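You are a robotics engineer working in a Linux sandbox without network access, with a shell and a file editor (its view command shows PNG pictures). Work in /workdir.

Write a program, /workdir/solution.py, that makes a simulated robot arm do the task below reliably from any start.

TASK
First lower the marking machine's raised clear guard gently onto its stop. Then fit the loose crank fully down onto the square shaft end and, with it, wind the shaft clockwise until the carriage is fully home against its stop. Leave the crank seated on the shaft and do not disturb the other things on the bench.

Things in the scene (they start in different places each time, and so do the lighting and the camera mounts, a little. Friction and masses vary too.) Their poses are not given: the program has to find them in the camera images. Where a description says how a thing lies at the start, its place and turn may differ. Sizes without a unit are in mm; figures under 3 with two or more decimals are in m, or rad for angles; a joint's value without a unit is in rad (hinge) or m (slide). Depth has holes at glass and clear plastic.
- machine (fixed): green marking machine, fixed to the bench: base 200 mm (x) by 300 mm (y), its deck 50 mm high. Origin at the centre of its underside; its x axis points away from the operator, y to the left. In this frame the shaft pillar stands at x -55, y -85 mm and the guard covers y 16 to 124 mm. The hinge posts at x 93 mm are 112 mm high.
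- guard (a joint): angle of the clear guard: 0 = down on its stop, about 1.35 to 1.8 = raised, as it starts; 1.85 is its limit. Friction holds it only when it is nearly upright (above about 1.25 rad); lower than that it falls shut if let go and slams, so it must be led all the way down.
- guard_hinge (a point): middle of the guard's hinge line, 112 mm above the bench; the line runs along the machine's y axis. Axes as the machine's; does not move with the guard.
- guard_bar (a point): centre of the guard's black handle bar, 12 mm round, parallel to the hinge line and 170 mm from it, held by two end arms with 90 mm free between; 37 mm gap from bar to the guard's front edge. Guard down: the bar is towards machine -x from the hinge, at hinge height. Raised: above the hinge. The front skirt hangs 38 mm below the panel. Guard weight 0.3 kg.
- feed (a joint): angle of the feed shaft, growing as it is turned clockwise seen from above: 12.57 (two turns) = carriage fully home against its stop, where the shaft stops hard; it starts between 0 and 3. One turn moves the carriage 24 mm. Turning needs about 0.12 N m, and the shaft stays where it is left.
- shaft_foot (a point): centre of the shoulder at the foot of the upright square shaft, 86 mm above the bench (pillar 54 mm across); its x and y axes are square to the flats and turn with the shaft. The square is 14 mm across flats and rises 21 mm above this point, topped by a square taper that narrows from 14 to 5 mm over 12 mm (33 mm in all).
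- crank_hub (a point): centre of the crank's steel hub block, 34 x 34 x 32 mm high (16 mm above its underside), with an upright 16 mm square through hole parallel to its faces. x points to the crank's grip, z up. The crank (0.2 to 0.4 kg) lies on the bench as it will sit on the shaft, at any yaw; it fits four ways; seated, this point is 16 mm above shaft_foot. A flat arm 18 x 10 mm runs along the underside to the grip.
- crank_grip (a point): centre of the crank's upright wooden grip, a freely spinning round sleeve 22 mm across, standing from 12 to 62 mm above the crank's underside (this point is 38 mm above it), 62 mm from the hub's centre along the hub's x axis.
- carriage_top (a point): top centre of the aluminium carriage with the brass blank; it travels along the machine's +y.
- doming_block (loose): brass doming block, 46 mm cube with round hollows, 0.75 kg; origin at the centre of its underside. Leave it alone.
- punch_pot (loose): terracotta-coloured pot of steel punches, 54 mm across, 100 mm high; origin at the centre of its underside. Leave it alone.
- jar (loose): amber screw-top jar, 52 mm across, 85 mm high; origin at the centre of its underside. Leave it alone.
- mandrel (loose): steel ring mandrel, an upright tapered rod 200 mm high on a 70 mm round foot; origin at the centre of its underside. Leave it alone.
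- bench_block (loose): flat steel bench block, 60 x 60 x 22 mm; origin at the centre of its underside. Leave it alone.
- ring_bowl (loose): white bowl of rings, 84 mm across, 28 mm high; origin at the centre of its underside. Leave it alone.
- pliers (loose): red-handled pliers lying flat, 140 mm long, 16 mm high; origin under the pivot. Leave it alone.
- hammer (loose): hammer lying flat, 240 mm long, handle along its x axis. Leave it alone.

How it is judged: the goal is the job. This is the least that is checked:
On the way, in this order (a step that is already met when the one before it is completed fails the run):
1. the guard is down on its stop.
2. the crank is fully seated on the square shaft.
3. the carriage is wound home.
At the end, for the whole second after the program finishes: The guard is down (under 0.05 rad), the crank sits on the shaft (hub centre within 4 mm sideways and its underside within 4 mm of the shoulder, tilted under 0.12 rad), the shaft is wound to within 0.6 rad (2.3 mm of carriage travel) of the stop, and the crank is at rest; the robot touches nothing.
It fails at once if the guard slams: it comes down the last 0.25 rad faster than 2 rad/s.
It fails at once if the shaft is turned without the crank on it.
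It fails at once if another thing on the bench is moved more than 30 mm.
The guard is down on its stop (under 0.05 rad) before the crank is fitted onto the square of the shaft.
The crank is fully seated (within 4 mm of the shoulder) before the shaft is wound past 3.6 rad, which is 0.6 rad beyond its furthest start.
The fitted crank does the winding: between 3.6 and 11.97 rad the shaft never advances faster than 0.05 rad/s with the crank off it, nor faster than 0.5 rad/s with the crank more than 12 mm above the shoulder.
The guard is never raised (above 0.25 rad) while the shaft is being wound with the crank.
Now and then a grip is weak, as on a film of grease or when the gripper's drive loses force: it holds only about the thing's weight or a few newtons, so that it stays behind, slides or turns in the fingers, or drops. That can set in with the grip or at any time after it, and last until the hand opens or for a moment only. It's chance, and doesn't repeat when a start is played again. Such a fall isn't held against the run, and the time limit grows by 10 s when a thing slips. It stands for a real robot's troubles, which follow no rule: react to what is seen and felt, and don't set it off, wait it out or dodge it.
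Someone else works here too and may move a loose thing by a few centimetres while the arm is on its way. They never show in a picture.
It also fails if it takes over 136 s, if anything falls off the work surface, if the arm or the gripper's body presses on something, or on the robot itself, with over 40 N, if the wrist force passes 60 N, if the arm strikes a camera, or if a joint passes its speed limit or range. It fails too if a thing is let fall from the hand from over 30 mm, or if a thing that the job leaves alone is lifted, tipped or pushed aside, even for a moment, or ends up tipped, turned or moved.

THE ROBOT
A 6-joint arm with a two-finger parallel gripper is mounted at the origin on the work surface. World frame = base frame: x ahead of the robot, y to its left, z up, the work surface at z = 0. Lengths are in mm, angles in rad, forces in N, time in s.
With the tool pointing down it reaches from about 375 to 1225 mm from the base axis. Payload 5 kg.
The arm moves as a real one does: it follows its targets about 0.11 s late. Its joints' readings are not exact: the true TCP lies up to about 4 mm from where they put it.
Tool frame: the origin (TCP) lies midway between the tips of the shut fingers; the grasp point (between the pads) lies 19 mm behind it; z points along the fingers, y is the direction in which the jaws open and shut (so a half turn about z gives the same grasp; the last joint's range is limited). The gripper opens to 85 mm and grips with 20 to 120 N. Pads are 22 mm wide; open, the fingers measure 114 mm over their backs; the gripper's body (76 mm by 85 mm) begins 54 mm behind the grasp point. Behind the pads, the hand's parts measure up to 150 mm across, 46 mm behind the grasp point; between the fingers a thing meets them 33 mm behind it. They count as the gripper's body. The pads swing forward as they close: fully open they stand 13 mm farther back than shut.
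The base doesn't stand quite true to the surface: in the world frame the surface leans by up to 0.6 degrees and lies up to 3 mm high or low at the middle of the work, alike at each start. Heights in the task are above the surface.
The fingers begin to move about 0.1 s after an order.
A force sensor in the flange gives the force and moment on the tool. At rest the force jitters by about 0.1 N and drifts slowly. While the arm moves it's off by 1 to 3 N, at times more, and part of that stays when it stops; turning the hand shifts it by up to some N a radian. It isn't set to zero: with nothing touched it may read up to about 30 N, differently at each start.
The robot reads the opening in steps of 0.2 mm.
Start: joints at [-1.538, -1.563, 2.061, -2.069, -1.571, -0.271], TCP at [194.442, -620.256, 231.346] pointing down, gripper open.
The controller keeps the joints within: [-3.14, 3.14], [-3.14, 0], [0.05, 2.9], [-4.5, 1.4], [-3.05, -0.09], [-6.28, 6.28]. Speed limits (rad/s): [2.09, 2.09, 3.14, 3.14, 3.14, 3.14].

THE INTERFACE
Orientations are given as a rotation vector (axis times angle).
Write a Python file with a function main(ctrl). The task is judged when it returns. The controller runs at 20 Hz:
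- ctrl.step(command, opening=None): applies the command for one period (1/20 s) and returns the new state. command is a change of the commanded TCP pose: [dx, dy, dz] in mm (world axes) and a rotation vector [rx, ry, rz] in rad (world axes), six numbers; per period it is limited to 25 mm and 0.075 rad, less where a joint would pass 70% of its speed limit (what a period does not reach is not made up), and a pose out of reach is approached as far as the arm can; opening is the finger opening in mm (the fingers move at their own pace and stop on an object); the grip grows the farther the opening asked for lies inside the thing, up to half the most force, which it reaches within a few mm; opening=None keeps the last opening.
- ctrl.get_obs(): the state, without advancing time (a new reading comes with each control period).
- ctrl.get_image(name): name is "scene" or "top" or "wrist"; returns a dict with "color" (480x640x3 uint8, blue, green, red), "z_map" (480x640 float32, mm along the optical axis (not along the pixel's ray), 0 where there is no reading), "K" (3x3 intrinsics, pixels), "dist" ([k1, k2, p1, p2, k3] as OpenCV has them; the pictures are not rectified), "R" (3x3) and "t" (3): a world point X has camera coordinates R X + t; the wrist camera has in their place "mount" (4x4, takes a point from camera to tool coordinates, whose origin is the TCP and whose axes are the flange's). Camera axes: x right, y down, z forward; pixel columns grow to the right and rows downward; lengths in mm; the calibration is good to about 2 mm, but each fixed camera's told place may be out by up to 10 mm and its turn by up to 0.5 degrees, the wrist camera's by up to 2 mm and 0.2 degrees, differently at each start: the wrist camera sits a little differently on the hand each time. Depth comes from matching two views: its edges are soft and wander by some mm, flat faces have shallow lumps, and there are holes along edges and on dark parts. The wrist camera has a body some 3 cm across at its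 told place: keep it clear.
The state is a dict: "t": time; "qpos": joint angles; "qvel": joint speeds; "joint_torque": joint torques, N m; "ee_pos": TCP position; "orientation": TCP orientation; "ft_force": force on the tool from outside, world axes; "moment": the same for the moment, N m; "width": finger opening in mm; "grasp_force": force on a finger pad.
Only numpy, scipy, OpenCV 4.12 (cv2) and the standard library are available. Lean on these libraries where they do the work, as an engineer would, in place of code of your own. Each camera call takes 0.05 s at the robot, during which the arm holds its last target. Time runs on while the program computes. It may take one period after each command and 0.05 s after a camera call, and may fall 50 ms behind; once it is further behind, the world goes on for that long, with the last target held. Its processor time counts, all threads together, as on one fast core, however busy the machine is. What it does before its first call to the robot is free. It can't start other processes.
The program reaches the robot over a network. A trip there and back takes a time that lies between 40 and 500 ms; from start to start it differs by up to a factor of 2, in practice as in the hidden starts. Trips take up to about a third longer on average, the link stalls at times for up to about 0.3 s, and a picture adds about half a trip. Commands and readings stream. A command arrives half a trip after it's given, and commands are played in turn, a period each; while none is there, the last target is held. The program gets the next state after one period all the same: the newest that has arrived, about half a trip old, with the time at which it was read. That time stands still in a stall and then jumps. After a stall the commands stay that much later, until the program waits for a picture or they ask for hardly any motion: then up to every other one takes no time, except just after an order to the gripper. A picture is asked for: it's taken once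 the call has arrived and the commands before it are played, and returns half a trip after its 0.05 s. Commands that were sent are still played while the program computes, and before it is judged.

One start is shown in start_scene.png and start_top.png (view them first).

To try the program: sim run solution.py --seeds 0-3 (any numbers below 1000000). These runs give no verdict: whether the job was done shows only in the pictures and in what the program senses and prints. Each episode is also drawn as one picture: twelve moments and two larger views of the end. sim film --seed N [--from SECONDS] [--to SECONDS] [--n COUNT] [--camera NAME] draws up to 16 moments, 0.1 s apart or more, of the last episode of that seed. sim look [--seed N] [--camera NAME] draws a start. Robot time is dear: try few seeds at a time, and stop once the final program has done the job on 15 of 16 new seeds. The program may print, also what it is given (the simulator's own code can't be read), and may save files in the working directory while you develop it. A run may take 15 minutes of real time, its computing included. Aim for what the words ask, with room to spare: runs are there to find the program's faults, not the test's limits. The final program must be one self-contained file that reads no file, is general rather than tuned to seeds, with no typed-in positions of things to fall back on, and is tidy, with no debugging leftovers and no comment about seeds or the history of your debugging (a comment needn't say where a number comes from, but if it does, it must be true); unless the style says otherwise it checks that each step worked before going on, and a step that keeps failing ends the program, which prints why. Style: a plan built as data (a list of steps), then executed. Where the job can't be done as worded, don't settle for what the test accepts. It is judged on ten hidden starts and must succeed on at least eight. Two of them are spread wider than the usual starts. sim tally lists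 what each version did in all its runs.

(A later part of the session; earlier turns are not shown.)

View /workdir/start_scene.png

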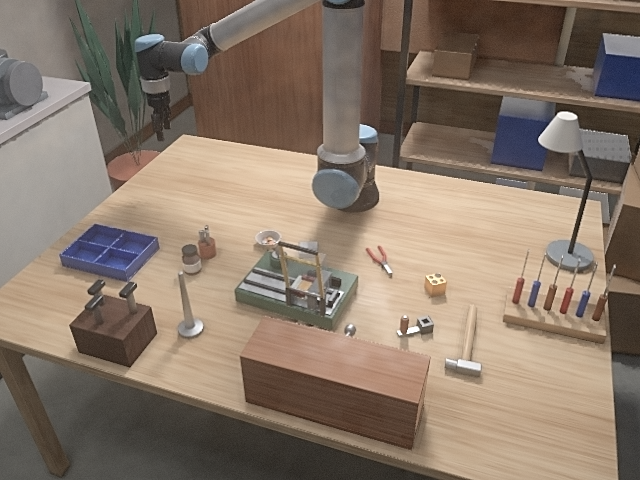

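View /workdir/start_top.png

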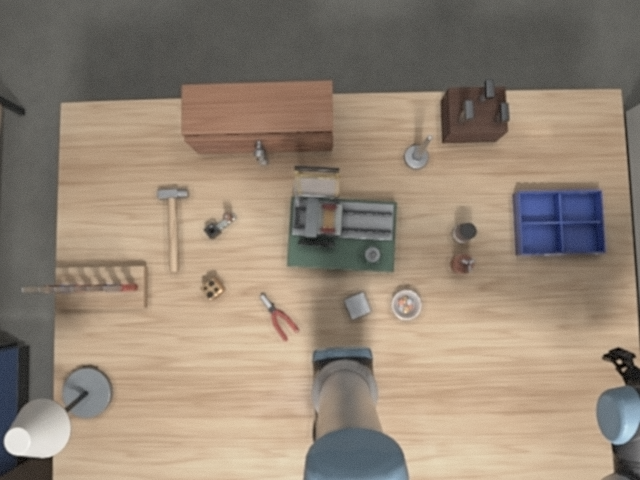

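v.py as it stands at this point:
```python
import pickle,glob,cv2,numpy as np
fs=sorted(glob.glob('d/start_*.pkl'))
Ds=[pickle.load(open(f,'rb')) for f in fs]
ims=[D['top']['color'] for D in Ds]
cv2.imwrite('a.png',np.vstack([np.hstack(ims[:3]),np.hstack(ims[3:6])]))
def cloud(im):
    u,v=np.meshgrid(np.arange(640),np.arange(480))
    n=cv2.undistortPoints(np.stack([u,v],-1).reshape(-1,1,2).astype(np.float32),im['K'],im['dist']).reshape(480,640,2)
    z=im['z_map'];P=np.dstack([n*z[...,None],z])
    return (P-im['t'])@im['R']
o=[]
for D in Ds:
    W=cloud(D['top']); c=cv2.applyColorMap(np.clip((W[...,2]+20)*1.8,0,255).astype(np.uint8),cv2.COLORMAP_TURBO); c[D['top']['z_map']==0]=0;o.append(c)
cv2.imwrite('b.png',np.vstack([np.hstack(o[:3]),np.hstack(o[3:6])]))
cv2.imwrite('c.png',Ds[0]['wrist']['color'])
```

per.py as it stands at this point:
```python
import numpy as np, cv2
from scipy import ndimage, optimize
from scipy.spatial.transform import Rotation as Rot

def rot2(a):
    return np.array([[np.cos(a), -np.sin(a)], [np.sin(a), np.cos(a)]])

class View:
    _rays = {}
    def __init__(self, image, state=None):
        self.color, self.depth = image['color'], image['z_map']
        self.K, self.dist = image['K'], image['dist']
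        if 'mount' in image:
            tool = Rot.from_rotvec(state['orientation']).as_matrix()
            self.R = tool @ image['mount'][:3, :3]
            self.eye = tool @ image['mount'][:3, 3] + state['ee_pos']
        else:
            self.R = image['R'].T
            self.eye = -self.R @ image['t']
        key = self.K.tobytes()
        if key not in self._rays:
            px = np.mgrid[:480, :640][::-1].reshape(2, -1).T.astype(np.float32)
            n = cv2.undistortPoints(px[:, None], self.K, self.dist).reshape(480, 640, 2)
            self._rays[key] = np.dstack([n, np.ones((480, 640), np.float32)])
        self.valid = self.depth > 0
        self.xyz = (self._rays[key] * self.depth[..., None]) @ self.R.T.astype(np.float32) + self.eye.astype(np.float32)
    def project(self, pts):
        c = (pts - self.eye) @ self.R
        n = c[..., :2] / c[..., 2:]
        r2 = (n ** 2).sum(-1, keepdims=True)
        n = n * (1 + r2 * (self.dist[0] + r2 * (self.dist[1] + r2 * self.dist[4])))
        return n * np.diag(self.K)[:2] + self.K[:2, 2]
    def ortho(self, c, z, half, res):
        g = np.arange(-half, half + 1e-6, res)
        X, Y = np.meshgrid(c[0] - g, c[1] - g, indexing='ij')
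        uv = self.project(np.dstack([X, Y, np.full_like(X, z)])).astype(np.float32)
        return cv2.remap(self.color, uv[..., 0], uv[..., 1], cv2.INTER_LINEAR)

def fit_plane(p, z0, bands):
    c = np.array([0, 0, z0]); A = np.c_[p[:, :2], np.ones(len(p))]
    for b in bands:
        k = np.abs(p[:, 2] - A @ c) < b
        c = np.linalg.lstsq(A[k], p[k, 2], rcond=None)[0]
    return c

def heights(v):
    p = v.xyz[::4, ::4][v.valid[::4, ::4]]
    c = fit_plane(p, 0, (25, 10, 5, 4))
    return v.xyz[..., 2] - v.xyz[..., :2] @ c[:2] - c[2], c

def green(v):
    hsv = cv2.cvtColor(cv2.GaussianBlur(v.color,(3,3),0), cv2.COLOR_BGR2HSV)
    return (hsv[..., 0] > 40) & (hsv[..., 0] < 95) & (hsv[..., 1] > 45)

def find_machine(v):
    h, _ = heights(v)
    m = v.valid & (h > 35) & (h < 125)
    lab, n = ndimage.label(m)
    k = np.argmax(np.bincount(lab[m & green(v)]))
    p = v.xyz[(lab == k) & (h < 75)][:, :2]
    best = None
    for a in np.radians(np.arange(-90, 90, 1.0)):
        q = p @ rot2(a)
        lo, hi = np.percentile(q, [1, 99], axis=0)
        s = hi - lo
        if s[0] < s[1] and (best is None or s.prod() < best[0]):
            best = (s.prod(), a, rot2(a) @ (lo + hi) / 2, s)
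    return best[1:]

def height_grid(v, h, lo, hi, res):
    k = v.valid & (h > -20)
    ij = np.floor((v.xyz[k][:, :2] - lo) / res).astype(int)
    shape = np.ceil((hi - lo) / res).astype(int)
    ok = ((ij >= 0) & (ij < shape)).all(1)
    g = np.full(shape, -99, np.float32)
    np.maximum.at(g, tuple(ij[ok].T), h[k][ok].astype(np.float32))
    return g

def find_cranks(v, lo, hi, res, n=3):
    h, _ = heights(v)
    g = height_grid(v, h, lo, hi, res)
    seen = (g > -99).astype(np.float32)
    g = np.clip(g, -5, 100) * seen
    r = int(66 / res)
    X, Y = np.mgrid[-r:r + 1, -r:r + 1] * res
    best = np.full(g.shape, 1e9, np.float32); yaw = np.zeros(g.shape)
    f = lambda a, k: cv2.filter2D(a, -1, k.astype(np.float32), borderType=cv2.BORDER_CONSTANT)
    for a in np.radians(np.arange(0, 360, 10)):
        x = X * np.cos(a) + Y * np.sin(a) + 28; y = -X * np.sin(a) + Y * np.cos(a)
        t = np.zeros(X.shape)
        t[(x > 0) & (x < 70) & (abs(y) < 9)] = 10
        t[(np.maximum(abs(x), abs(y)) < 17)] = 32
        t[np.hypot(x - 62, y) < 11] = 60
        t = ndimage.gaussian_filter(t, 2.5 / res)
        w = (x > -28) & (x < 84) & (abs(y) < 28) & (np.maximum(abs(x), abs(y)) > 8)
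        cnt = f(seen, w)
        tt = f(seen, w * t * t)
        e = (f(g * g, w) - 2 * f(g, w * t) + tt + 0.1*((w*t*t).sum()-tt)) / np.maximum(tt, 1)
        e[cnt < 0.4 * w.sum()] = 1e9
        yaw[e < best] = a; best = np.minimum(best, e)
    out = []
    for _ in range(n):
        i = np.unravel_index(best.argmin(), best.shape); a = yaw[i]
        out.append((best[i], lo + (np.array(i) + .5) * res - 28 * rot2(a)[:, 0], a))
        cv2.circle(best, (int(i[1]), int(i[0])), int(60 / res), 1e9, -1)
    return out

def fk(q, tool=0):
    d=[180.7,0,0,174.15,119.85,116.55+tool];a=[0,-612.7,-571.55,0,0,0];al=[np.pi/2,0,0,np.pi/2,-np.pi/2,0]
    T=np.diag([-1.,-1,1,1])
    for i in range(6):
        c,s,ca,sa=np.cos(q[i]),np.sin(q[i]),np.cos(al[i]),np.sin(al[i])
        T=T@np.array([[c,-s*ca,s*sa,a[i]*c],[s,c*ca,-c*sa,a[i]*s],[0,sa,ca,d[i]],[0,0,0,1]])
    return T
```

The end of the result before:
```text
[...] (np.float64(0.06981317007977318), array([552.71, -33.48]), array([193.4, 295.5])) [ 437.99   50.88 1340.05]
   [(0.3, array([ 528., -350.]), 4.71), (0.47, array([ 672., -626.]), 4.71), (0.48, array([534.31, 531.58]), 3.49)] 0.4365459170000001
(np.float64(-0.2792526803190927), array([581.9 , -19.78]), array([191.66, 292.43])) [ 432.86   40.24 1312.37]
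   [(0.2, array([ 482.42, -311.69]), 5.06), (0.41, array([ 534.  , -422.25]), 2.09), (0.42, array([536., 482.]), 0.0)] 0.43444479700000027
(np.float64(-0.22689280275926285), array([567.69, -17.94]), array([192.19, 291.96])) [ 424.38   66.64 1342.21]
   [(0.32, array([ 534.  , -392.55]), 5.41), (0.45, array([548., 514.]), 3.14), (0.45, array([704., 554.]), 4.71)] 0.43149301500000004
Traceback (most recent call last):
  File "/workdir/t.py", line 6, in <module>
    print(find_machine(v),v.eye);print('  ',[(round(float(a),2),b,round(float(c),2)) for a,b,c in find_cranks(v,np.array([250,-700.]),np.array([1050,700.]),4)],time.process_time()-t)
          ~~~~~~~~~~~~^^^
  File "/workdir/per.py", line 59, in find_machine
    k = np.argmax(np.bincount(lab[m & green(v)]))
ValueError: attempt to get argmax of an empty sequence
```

```bash
cd /workdir; cat > t2.py <<'E'
from per import *
import pickle,glob,time
np.set_printoptions(precision=3,suppress=True)
o=[]
for f in sorted(glob.glob('d/start_*.pkl')):
    D=pickle.load(open(f,'rb'));v=View(D['top']);h,c=heights(v)
    m=v.valid&(h>35)&(h<125)
    print(c,m.sum(),green(v).sum(),(green(v)&m).sum(),np.median(cv2.cvtColor(v.color,cv2.COLOR_BGR2HSV)[255:265,325:340].reshape(-1,3),0))
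    o.append(v.color[140:340,220:420])
cv2.imwrite('a.png',np.hstack(o))
print(fk(D['obs']['qpos']),D['obs']['ee_pos'],Rot.from_rotvec(D['obs']['orientation']).as_matrix(), View(D['scene']).eye)
z=D['wrist']['z_map'];print(z[z>0].min())
E
python3 t2.py
```

View /workdir/a.png

```text
[-0.007  0.004 -7.719] 12797 33 33 [ 68.   43.  127.5]
[-0.004 -0.008 -0.989] 12834 390 387 [ 71.  43. 116.]
[-0.005 -0.001  7.34 ] 13862 14 14 [ 69.  43. 125.]
[ 0.    -0.001  8.916] 13304 738 733 [ 70.   46.5 103. ]
[-0.005 -0.    -9.858] 13161 0 0 [ 68.  39. 101.]
[-0.004 -0.002 -4.986] 12939 1543 1541 [ 71.  48. 121.]
[[  -0.954   -0.299    0.     194.604]
 [  -0.299    0.954   -0.    -620.564]
 [   0.      -0.      -1.     403.884]
 [   0.       0.       0.       1.   ]] [ 194.444 -620.257  231.347] [[ 0.299 -0.954  0.   ]
 [-0.954 -0.299 -0.   ]
 [ 0.     0.    -1.   ]] [1755.923  464.688 1121.664]
63.04092
```

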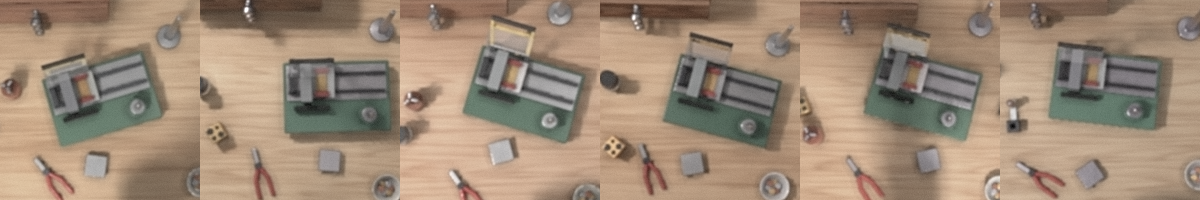

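```bash
cd /workdir; sed -i 's/hsv\[..., 1\] > 45/hsv[..., 1] > 20/' per.py; cat > arm.py <<'E'
DT = 0.05
def down(yaw):
    return Rot.from_euler('xz', [np.pi, yaw])

class Arm:
    def __init__(self, ctrl):
        self.ctrl = ctrl
        self.state = ctrl.get_obs()
        self.sync()
    def sync(self):
        self.pos = np.array(self.state['ee_pos']); self.rot = Rot.from_rotvec(self.state['orientation'])
    def step(self, pos=None, rot=None, opening=None):
        pos = self.pos if pos is None else np.array(pos, float)
        rot = self.rot if rot is None else rot
        self.state = self.ctrl.step(np.r_[pos - self.pos, (rot * self.rot.inv()).as_rotvec()], opening)
        self.pos, self.rot = pos, rot
    def hold(self, s):
        for _ in range(round(s / DT)): self.step()
    def move(self, pos, rot=None, speed=250, spin=1.1):
        p0, r0 = self.pos, self.rot
        d = np.array(pos) - p0; w = ((r0 if rot is None else rot) * r0.inv()).as_rotvec()
        T = max(np.pi / 2 * np.linalg.norm(d) / speed, np.pi / 2 * np.linalg.norm(w) / spin, np.sqrt(np.linalg.norm(d) / 200), 0.1)
        n = int(np.ceil(T / DT))
        for i in range(1, n + 1):
            s = (1 - np.cos(np.pi * i / n)) / 2
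            self.step(p0 + s * d, Rot.from_rotvec(s * w) * r0)
E
cat per.py arm.py > ex.py; cat >> ex.py <<'E'
import pickle
def main(ctrl):
    np.set_printoptions(precision=2,suppress=True)
    A=Arm(ctrl);D={}
    im=ctrl.get_image('top');v=View(im);D['top']=(im,None)
    yaw,c,_=find_machine(v)
    _,hub,cy=find_cranks(v,np.array([250,-700.]),np.array([1050,700.]),4)[0]
    def snap(n):
        A.hold(.4);im=ctrl.get_image('wrist');s=ctrl.get_obs();D[n]=(im,s);print(n,s['t'],s['ee_pos']-A.pos,s['ft_force'],s['qpos'])
    M=lambda x,y,z:np.r_[c+rot2(yaw)@[x,y],z]
    A.move(A.pos+[0,0,150]);A.move(M(0,0,400),down(yaw));snap('mach')
    A.move(M(70,70,360),down(yaw-np.pi/2));snap('bar')
    A.move(M(-55,-85,360),down(yaw-np.pi/2));
    A.move(M(-55,-85,160));snap('shaft1')
    A.move(M(-55,-85,160),down(yaw));snap('shaft2')
    A.move(M(-55-67,-85,150),down(yaw));snap('shaft3')
    A.move(M(-55-67,-85,360),down(yaw))
    if np.cos(cy)<0: cy+=np.pi
    A.move(np.r_[hub,360],down(cy));A.move(np.r_[hub,170]);snap('crank1');A.move(np.r_[hub,110]);snap('crank2')
    pickle.dump(D,open('d/ex_%d.pkl'%c[0],'wb'))
E
sim run ex.py --seeds 0-2; cat > v.py <<'E'
from per import *
import pickle,glob
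for j,f in enumerate(sorted(glob.glob('d/ex_*.pkl'))):
    D=pickle.load(open(f,'rb'));o=[]
    for n in ['mach','bar','shaft1','shaft3','crank1','crank2']:
        v=View(*D[n]);c=cv2.applyColorMap(np.clip((v.xyz[...,2]+10)*(1.8 if n[0] in 'sc' else .8),0,255).astype(np.uint8),cv2.COLORMAP_TURBO);c[~v.valid]=0
        o.append(np.vstack([v.color,c]))
    cv2.imwrite('e%d.png'%j,np.vstack([np.hstack(o[:3]),np.hstack(o[3:])]))
E
python3 v.py
```

View /workdir/e0.png

View /workdir/e2.png

```text
seed 0: ran (27.62 s, 0.51 s of it while the program computed)
  peaks (forces smoothed over 0.04 s; joint_speed as a share of its limit): {'wrist_N': 1.65, 'joint_speed': 0.37}
  printed:
    mach 7.4667 [ 0. -0.  0.] [  0.8   10.51 -20.8 ] [-0.34 -1.78  1.94 -1.73 -1.57 -0.06]
    bar 10.7167 [ 0. -0.  0.] [  9.02  10.65 -20.63] [-0.22 -1.61  1.87 -1.82 -1.57  1.63]
    shaft1 14.2917 [-0. -0. -0.] [  8.69  11.57 -20.41] [-0.51 -1.73  2.36 -2.2  -1.57  1.34]
    shaft2 17.6083 [ 0. -0.  0.] [  1.04  11.03 -20.26] [-0.51 -1.73  2.36 -2.2  -1.57 -0.23]
    shaft3 19.2583 [ 0. -0.  0.] [  1.62  10.72 -21.05] [-0.55 -1.86  2.47 -2.18 -1.57 -0.27]
    crank1 24.4 [-0.    0.   -0.01] [  6.45  12.33 -21.02] [-0.88 -1.63  2.26 -2.19 -1.57  0.35]
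    crank2 26.1333 [ 0. -0. -0.] [  5.96  12.52 -20.15] [-0.88 -1.55  2.31 -2.33 -1.57  0.35]
seed 1: ran (27.95 s, 0.48 s of it while the program computed)
  peaks (forces smoothed over 0.04 s; joint_speed as a share of its limit): {'wrist_N': 1.39, 'joint_speed': 0.43}
  printed:
    mach 7.5333 [0. 0. 0.] [ 2.45 -7.1  -5.61] [-0.21 -1.81  1.96 -1.72 -1.57 -0.51]
    bar 10.7167 [-0.  0. -0.] [  2.01 -12.14  -5.3 ] [-0.05 -1.69  1.94 -1.82 -1.57  1.23]
    shaft1 14.2333 [0. 0. 0.] [  2.14 -11.31  -5.59] [-0.4  -1.69  2.33 -2.21 -1.57  0.87]
    shaft2 17.3083 [-0. -0.  0.] [ 2.51 -6.29 -5.09] [-0.4  -1.69  2.33 -2.21 -1.57 -0.7 ]
    shaft3 18.8167 [-0. -0.  0.] [ 2.63 -6.44 -5.17] [-0.5  -1.8   2.43 -2.2  -1.57 -0.8 ]
    crank1 25.0583 [-0.    0.   -0.01] [  2.01 -11.29  -4.95] [ 0.4  -1.55  2.17 -2.2  -1.57  1.62]
    crank2 26.5167 [ 0. -0. -0.] [  1.99 -11.64  -5.28] [ 0.4  -1.47  2.23 -2.33 -1.57  1.62]
seed 2: ran (28.65 s, 0.5 s of it while the program computed)
  peaks (forces smoothed over 0.04 s; joint_speed as a share of its limit): {'wrist_N': 2.48, 'joint_speed': 0.37}; upsets: ['crank was moved 19 mm at 24.6 s']
  printed:
    mach 7.375 [-0. -0.  0.] [ -1.07  -3.63 -17.66] [-0.34 -1.81  1.96 -1.72 -1.57 -0.12]
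    bar 10.8 [-0. -0.  0.] [ -1.19  -5.6  -17.81] [-0.22 -1.64  1.9  -1.82 -1.57  1.58]
    shaft1 14.4667 [-0. -0.  0.] [ -1.06  -4.86 -17.73] [-0.53 -1.75  2.38 -2.2  -1.57  1.27]
    shaft2 17.8 [-0. -0.  0.] [ -0.51  -3.38 -17.74] [-0.53 -1.75  2.38 -2.2  -1.57 -0.31]
    shaft3 19.6167 [-0. -0. -0.] [ -0.6   -3.09 -17.99] [-0.58 -1.89  2.49 -2.17 -1.57 -0.35]
    crank1 25.4667 [-0. -0.  0.] [ -0.21  -4.27 -17.52] [-0.9  -1.48  2.1  -2.19 -1.57 -0.03]
    crank2 27.1417 [-0. -0.  0.] [ -0.87  -5.1  -17.53] [-0.9  -1.41  2.15 -2.31 -1.57 -0.03]
seed 0 drawn, picture: /workdir/pics/film_9_0.png
seed 1 drawn, picture: /workdir/pics/film_9_1.png
seed 2 drawn, picture: /workdir/pics/film_9_2.png
3 run
```

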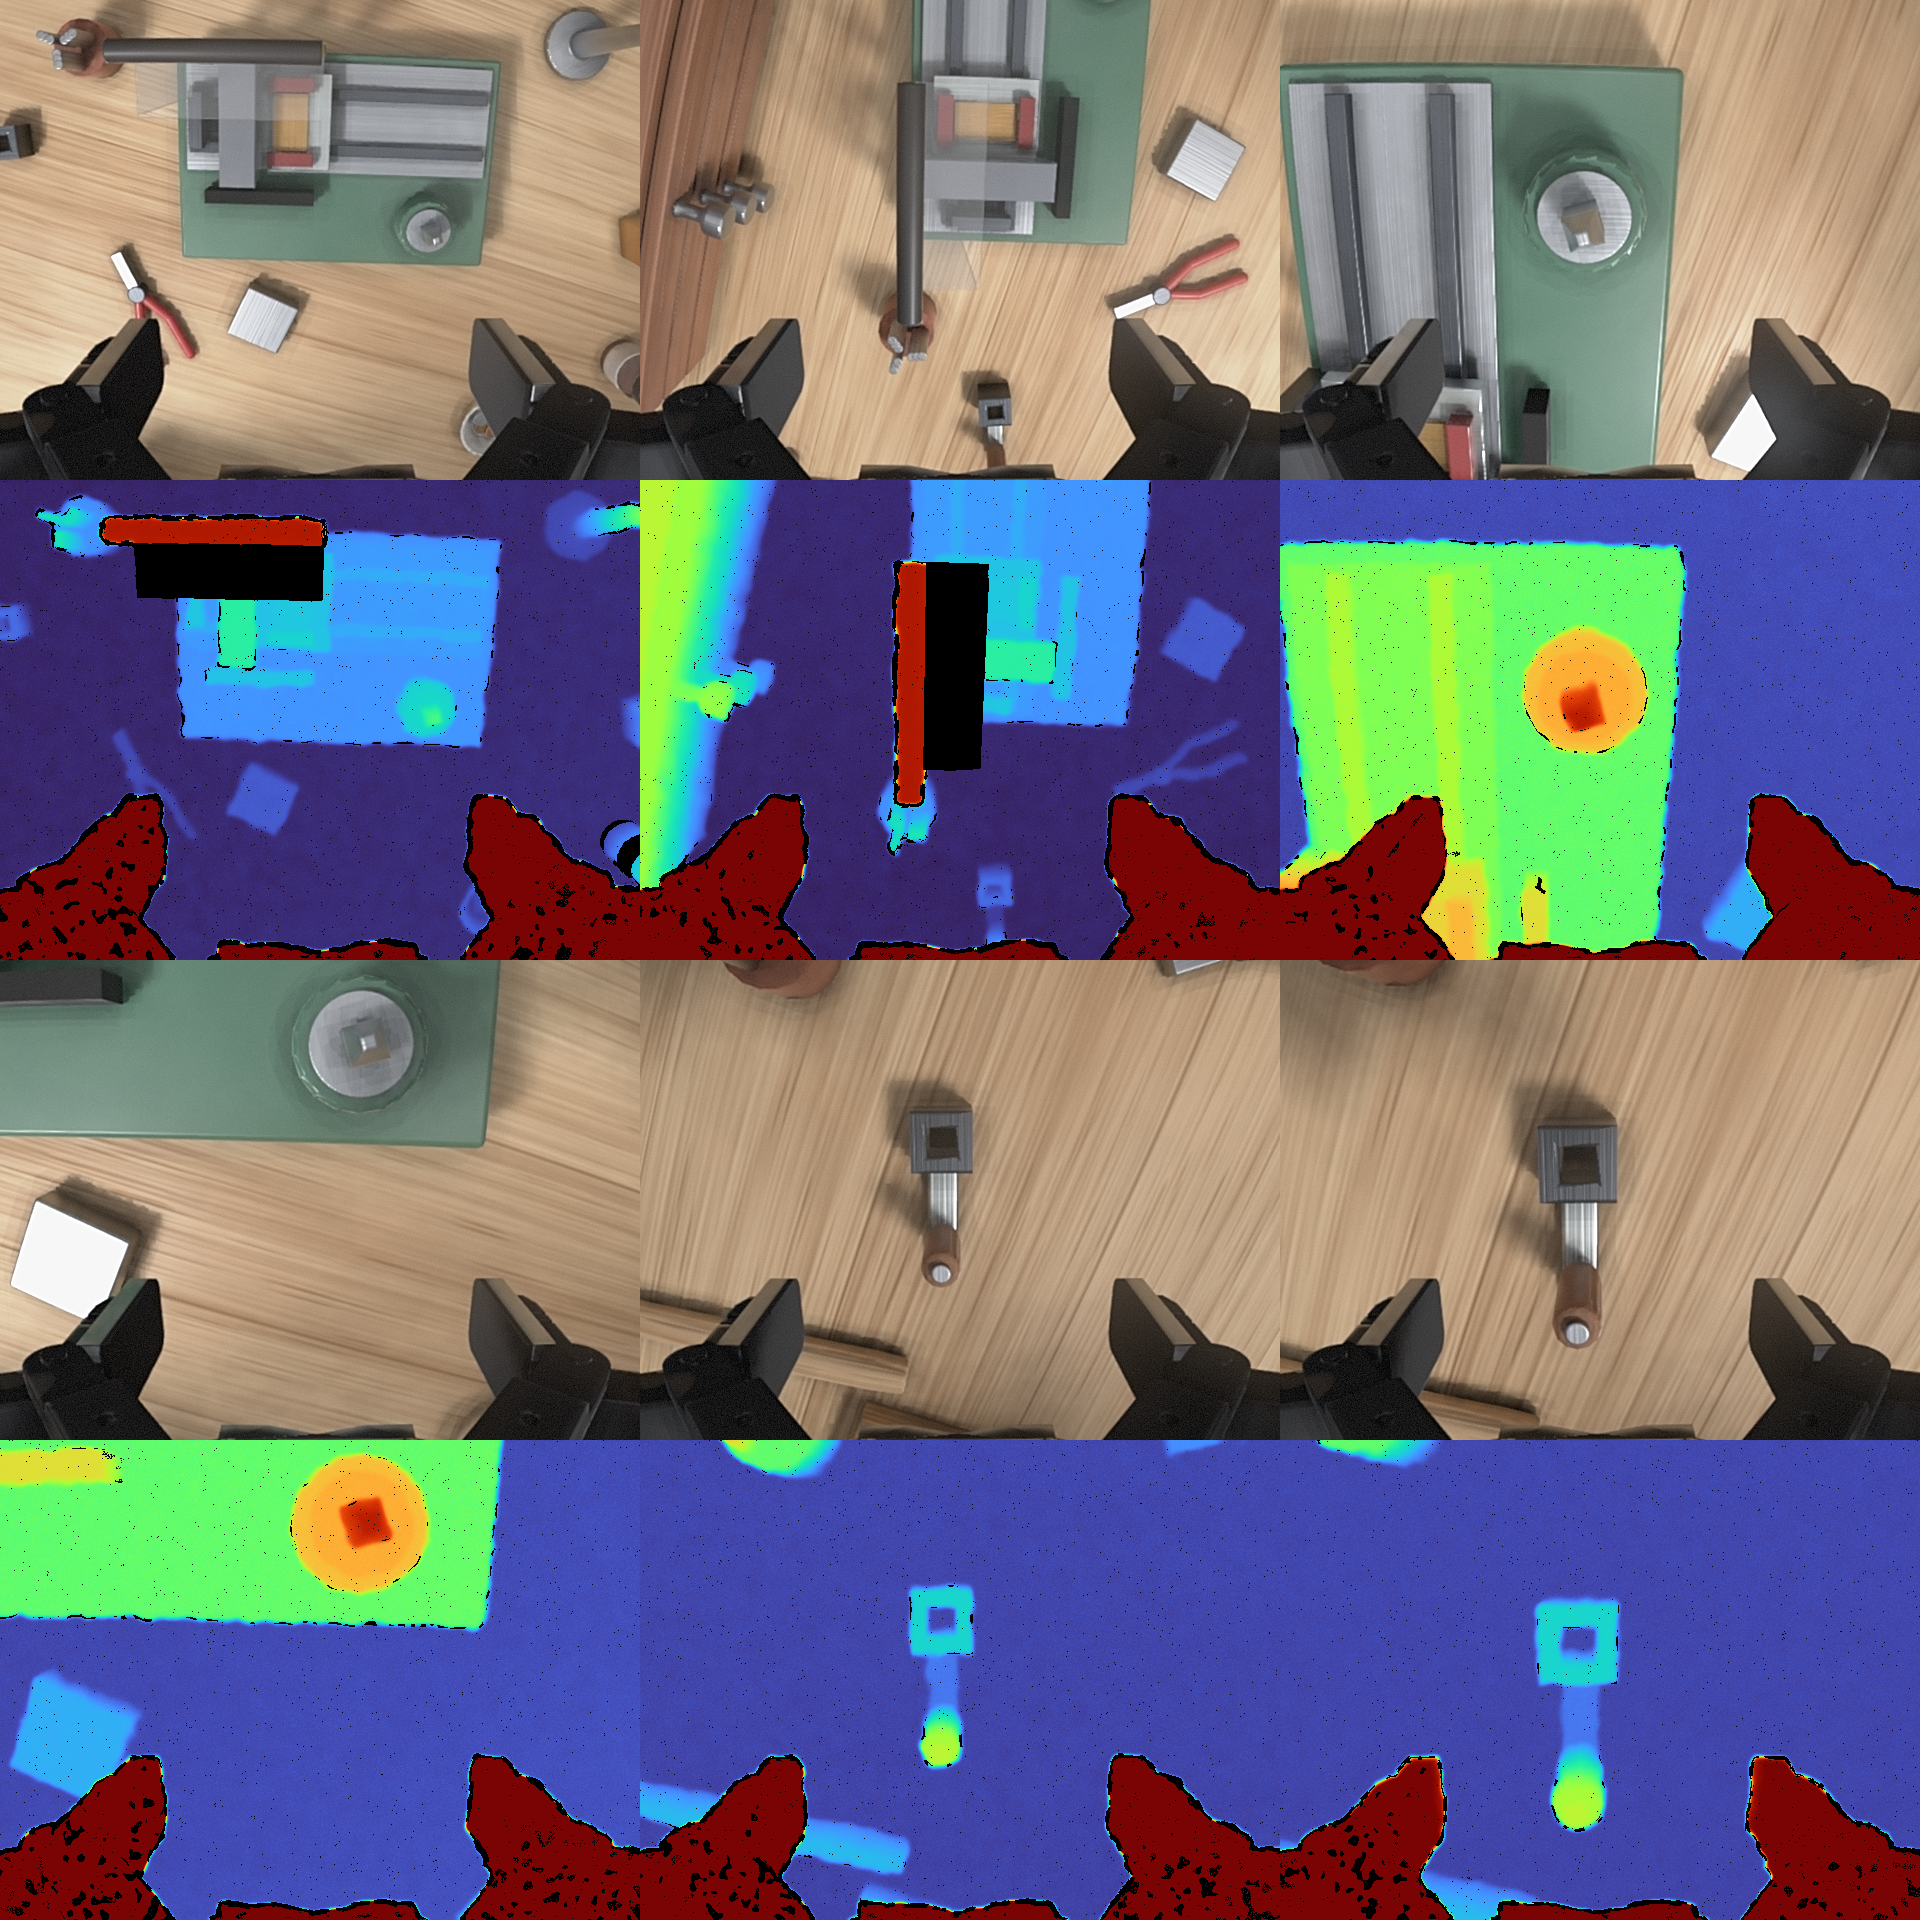

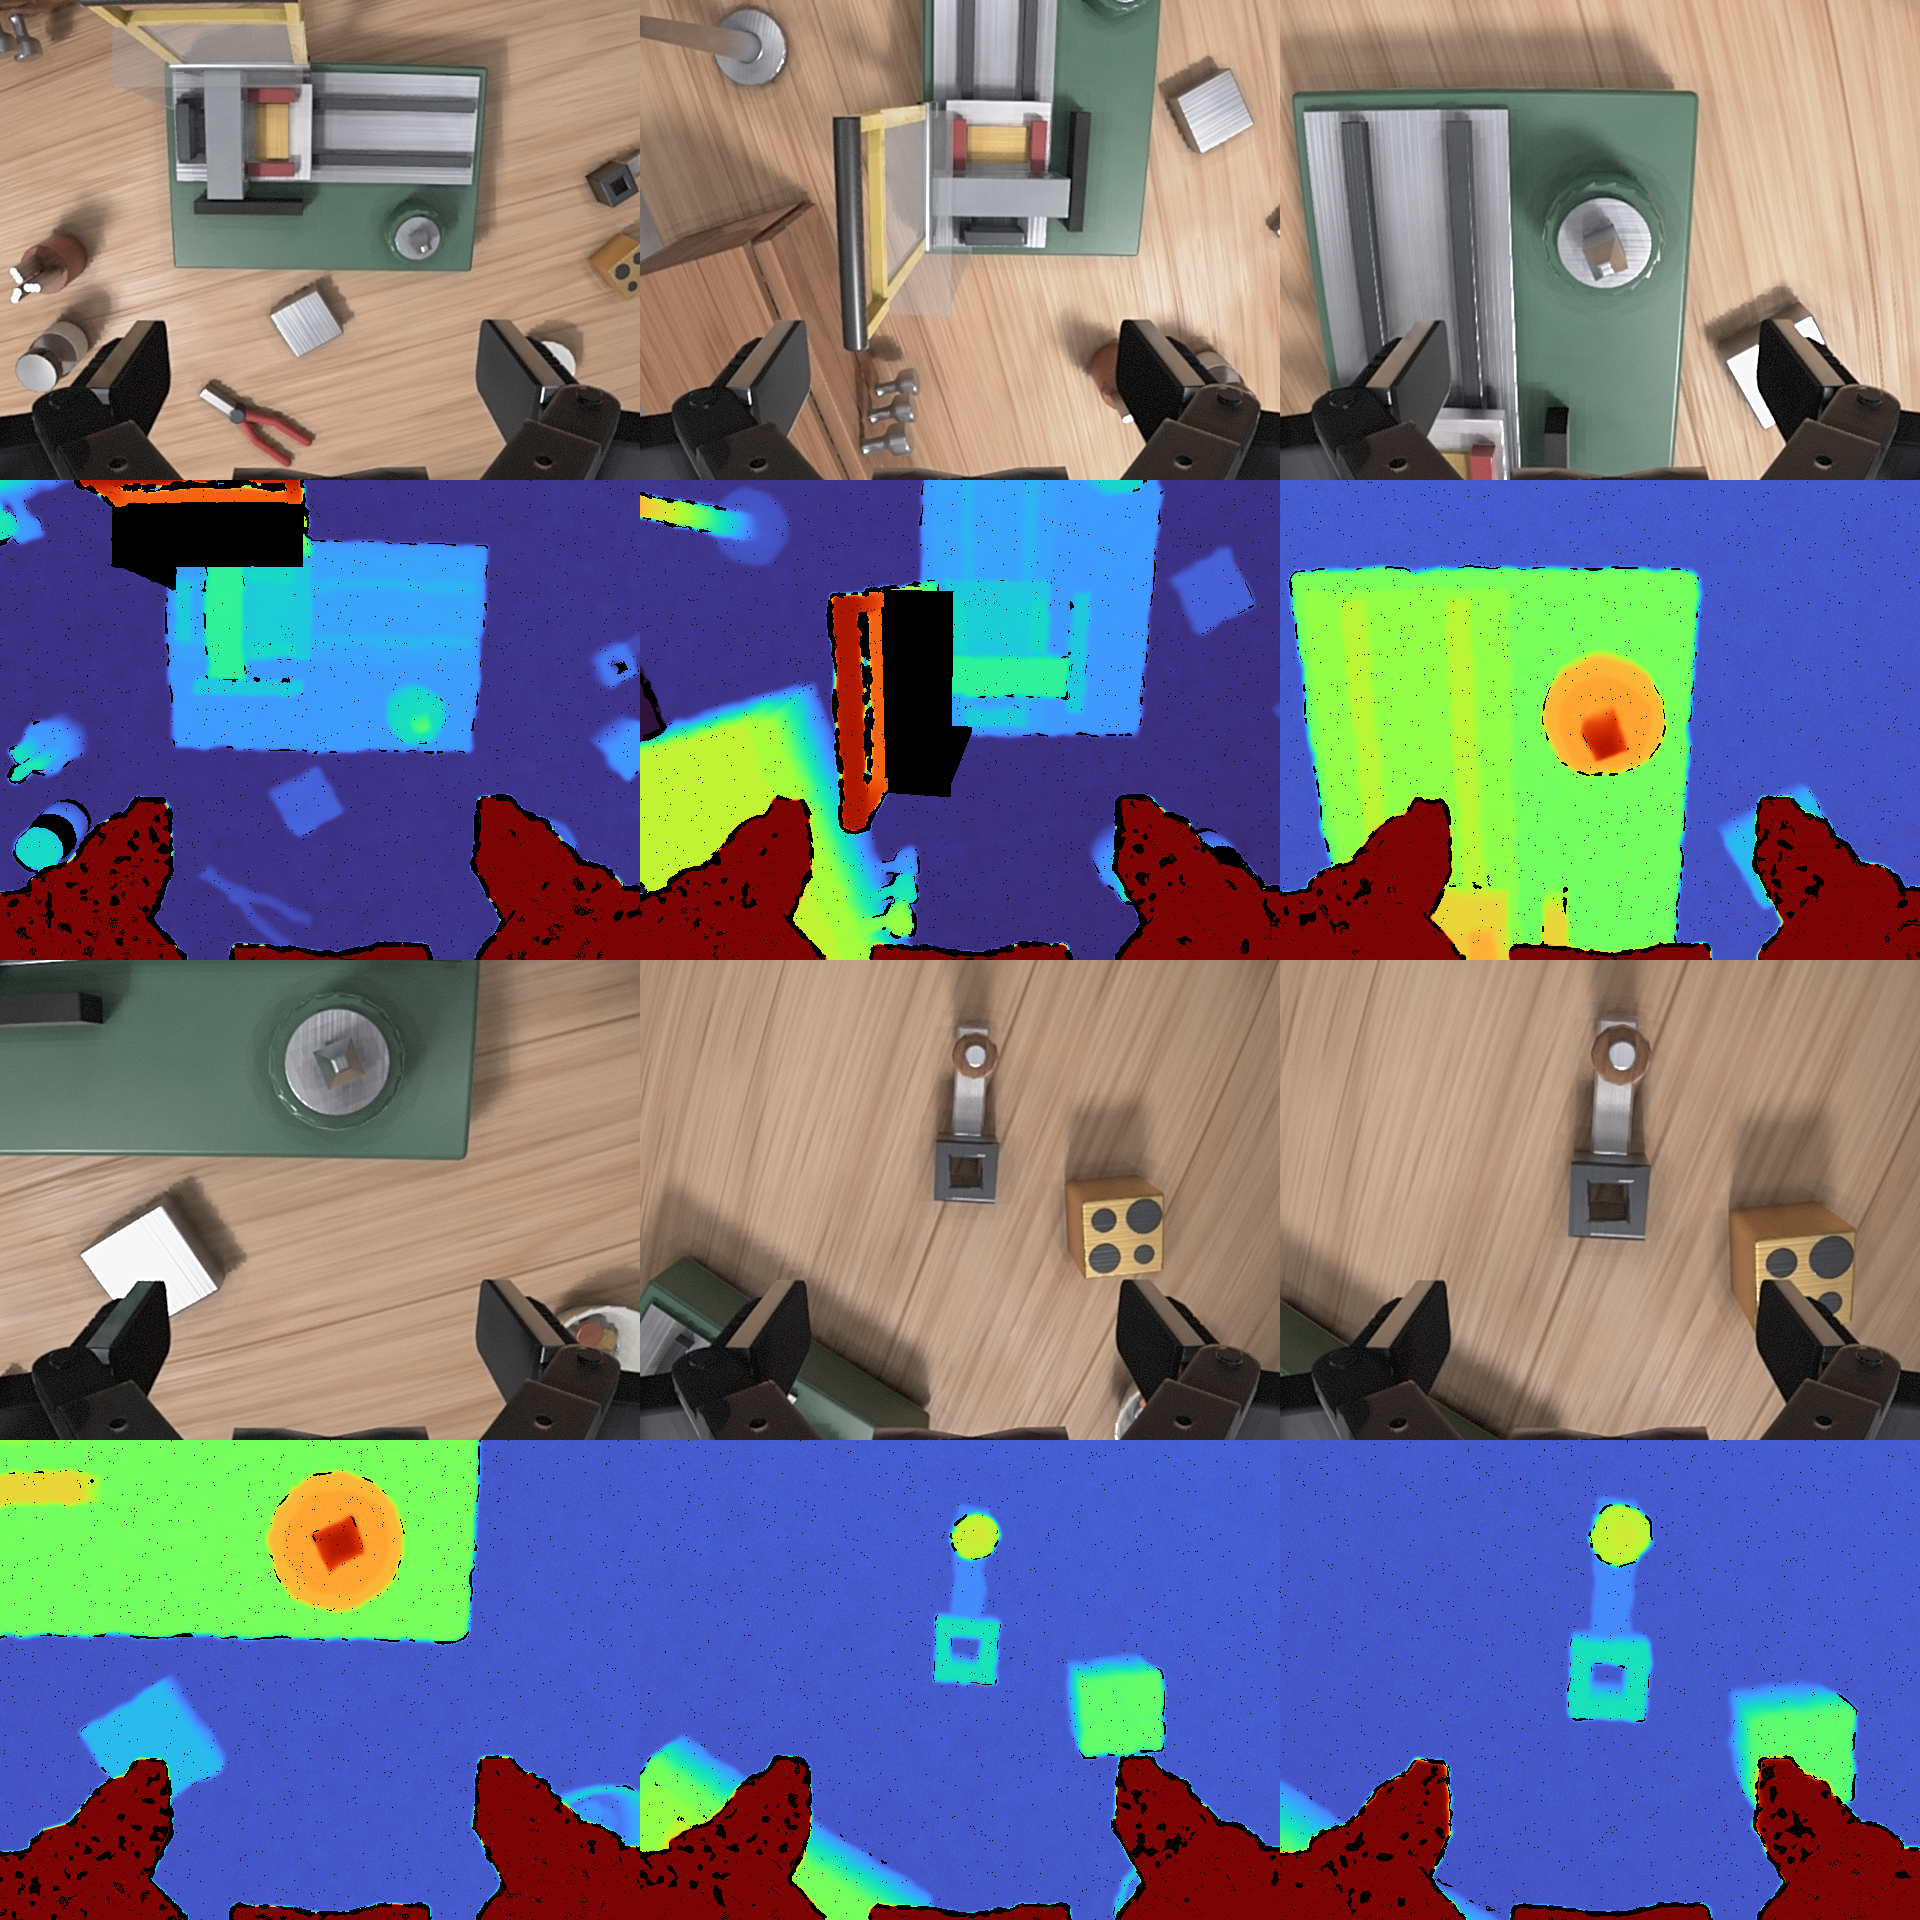

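```bash
cd /workdir; cat > t3.py <<'E'
from per import *
import pickle,glob,time
np.set_printoptions(precision=2,suppress=True,linewidth=200)
def outline(v,mask,z):
    cs,_=cv2.findContours(mask.astype(np.uint8),cv2.RETR_EXTERNAL,cv2.CHAIN_APPROX_NONE)
    c=max(cs,key=cv2.contourArea)[:,0]
    r=v._rays[v.K.tobytes()][c[:,1],c[:,0]]@v.R.T
    return (v.eye+r*((z-v.eye[2])/r[:,2:]))[:,:2]
def fit_box(p,c,a,size,sc):
    def res(x):
        q=np.abs((p-x[:2])@rot2(x[2]))-np.array(size)/2
        return q.max(1)-x[3]
    x=[*c,a,0]
    for s in sc: r=optimize.least_squares(res,x,loss='cauchy',f_scale=s,x_scale=[1,1,.02,1]);x=r.x
    return x,r.cost/len(p)
rows=[]
for f in sorted(glob.glob('d/ex_*.pkl')):
    D=pickle.load(open(f,'rb'));yaw,c,_=find_machine(View(D['top'][0]));print(f,c,yaw)
    for n in D:
        v=View(*D[n]);h,pl=heights(v);print('  ',n,pl[:2]*1000,round(pl@[*v.eye[:2],1],2),round(pl@[*c,1],2),np.median(h[green(v)&(abs(h-50)<6)]) if n[0]!='c' else (np.median(h[abs(h-32)<3]),np.percentile(h[abs(h-62)<6],[50,90])))
    v=View(*D['mach']);h,pl=heights(v)
    x,_=fit_box(outline(v,v.valid&(h>25)&(h<130),pl@[*c,1]+50),c,yaw,(200,300),(5,1));print(x)
    s=x[:2]+rot2(x[2])@[-55,-85];print('shaft',s)
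    v=View(*D['bar']);h,pl=heights(v);q=(v.xyz[...,:2]-x[:2])@rot2(x[2]);r=np.hypot(q[...,0]-93,h-112)
    k=v.valid&(abs(r-172)<10)&(abs(q[...,1]-70)<75)&(h>200);print('bar',np.percentile(r[k],[10,50,90]),np.percentile(q[k][:,1],[.5,99.5]),np.percentile(np.arctan2(h-112,93-q[...,0])[k]*170,[2,50,98]))
    row=[]
    for n in('shaft1','shaft2','shaft3'):
        v=View(*D[n]);z=v.xyz[...,2];d=np.linalg.norm(v.xyz[...,:2]-s,axis=2)
        zs=np.median(z[v.valid&(d>13)&(d<18)]);zp=np.median(z[v.valid&(d>22)&(d<25)]);zd=np.median(z[v.valid&(d>34)&(d<40)])
        p=outline(v,v.valid&(d<36)&(z>zs-14),zp)
        r=optimize.least_squares(lambda x:np.linalg.norm(p-x[:2],axis=1)-x[2],[*s,27],loss='soft_l1',f_scale=.5).x
        p=outline(v,v.valid&(d<20)&(z>zs+(10 if n[-1]=='3' else 18)),zs+21)
        b=min((fit_box(p,p.mean(0),a,(14,14),(1,)) for a in (0,.5,1)),key=lambda t:t[1])[0]
        # colour
        g=cv2.GaussianBlur(v.color.astype(np.float32),(0,0),.8)
        def score(cx,cy,a):
            t=np.linspace(-5.5,5.5,12);u=np.linspace(3.2,6.3,6)
            P=np.r_[np.c_[np.full(12,7),t,np.full(12,21)],np.c_[u,u,21+(7-u)*12/4.5]];N=np.r_[np.tile([1,0,0],(12,1)),np.tile([.7,-.7,0],(6,1))]*.35
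            R=Rot.from_euler('z',(a+np.arange(4)*np.pi/2)[:,None]).as_matrix()
            uv=v.project(np.einsum('kij,snj->skni',R,np.array([P+N,P-N]))+[cx,cy,zs]).reshape(2,-1,2).astype(np.float32)
            w=cv2.remap(g,uv,None,cv2.INTER_LINEAR);return np.sqrt(np.linalg.norm(w[0]-w[1],axis=1)).mean()
        bb=max((score(r[0]+i,r[1]+j,np.radians(a)),i,j,a) for i in np.arange(-1.5,1.6,.3) for j in np.arange(-1.5,1.6,.3) for a in np.arange(0,90,1.5))
        print(n,np.array([zs,zs-zp,zs-zd]),r,b[:2],round(np.degrees(b[2])%90,1),round(b[3],2),np.array(bb))
        row.append(v.ortho(r[:2],zs+21,25,.15))
    rows.append(np.hstack(row))
cv2.imwrite('a.png',np.vstack(rows))
E
python3 t3.py
```

View /workdir/a.png

```text
d/ex_562.pkl [562.1   58.24] 0.29670597283903605
   top [-6.05  3.66] -10.03 -10.93 50.75310212772443
   mach [-1.48 -5.08] 0.04 0.24 50.24756036020017
   bar [ 0.23 -4.46] 0.36 0.45 50.098259538307765
   shaft1 [-0.88 -4.31] 1.38 0.68 50.14581902707223
   shaft2 [-2.23 -5.01] 0.88 0.58 50.143616166223
   shaft3 [-2.59 -5.07] 1.05 0.49 50.13657881740088
   crank1 [ 0.93 -2.6 ] 0.42 1.18 (np.float64(31.92376172706221), array([62.3 , 66.19]))
   crank2 [ 0.93 -2.55] 0.5 1.24 (np.float64(32.036722377342016), array([62.26, 66.03]))
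[575.09  44.25   0.27  -1.05]
shaft [544.42 -52.24]
bar [173.31 176.06 177.32] [ 17.52 121.4 ] [249.71 254.88 260.41]
shaft1 [87.8   3.79 34.01] [546.16 -55.3   26.14] [519.12  16.11] 16.9 34.98 [ 4.94  0.    1.2  33.  ]
shaft2 [90.61  6.36 38.6 ] [ 483.82 -171.08   40.62] [ 479.96 -147.66] 13.4 8.85 [ 2.23  1.5  -1.5   4.5 ]
shaft3 [87.48  4.23 36.23] [544.01 -52.25  26.02] [544.19 -51.92] 33.4 0.4 [ 3.28  0.6   0.   33.  ]
d/ex_567.pkl [567.23 -18.67] -0.22689280275926285
   top [ 0.08 -0.99] 8.77 8.86 49.55841927334568
   mach [-1.22 -7.34] 0.56 0.54 50.14932246061065
   bar [-2.56 -5.39] 0.74 0.85 50.08163938575366
   shaft1 [-3.35 -5.92] 1.61 0.51 50.070411469811305
   shaft2 [-2.03 -7.51] 1.11 0.47 50.11000723421819
   shaft3 [-2.26 -7.45] 1.22 0.55 50.1267959534177
   crank1 [-3.92 -9.05] 2.36 -1.43 (np.float64(31.867102323526833), array([62.23, 66.12]))
   crank2 [-4.21 -9.48] 2.37 -1.61 (np.float64(31.95317505876275), array([62.33, 66.24]))
[563.52 -24.24  -0.25  -1.55]
shaft [489.2  -92.99]
bar [170.32 175.79 177.05] [ 20.81 127.77] [269.56 273.56 280.45]
shaft1 [  87.9     4.29 -105.05] [488.75 -93.44  26.11] [503.47 -32.63] 76.6 35.05 [ 6.13  0.6   1.5  39.  ]
shaft2 [  88.23    4.89 -101.67] [490.09 -92.06  26.19] [428.03 -86.77] 76.3 26.56 [ 4.61 -0.6   0.   42.  ]
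shaft3 [87.7   4.26 36.31] [488.88 -92.13  26.04] [488.73 -92.24] 39.4 0.12 [ 4.56  0.    0.   40.5 ]
d/ex_582.pkl [582.62 -19.35] -0.2792526803190927
   top [-5.02 -0.99] 5.15 4.46 49.13789696532206
   mach [-0.97 -2.96] 4.79 4.8 49.7792522525728
   bar [ 2.02 -5.86] 4.67 4.43 49.73545967070603
   shaft1 [ 1.29 -5.93] 4.24 3.57 49.72424995177745
   shaft2 [-1.2  -2.86] 3.84 3.59 49.762125840609855
   shaft3 [-1.79 -3.19] 3.82 3.48 49.79895066412942
   crank1 [-0.72 -4.93] 4.87 3.09 (np.float64(31.764713808397122), array([62.13, 65.69]))
   crank2 [-0.77 -4.77] 4.48 2.75 (np.float64(31.81906022020044), array([62.27, 65.85]))
[581.48 -25.87  -0.29  -2.13]
shaft [504.43 -91.53]
bar [168.79 173.69 175.06] [ 18.48 122.7 ] [285.5  288.82 297.05]
shaft1 [89.95  4.34 34.28] [502.45 -93.72  25.91] [516.82 -32.46] 73.7 36.06 [5.81 0.   1.5  6.  ]
shaft2 [  89.91    4.4  -104.14] [505.13 -91.99  26.02] [445.67 -79.43] 73.3 30.27 [ 4.7 -1.5  0.3  6. ]
shaft3 [89.7   4.32 36.02] [503.34 -91.24  25.82] [503.3  -91.38] 7.7 -0.04 [ 4.47  0.   -0.3   6.  ]
```

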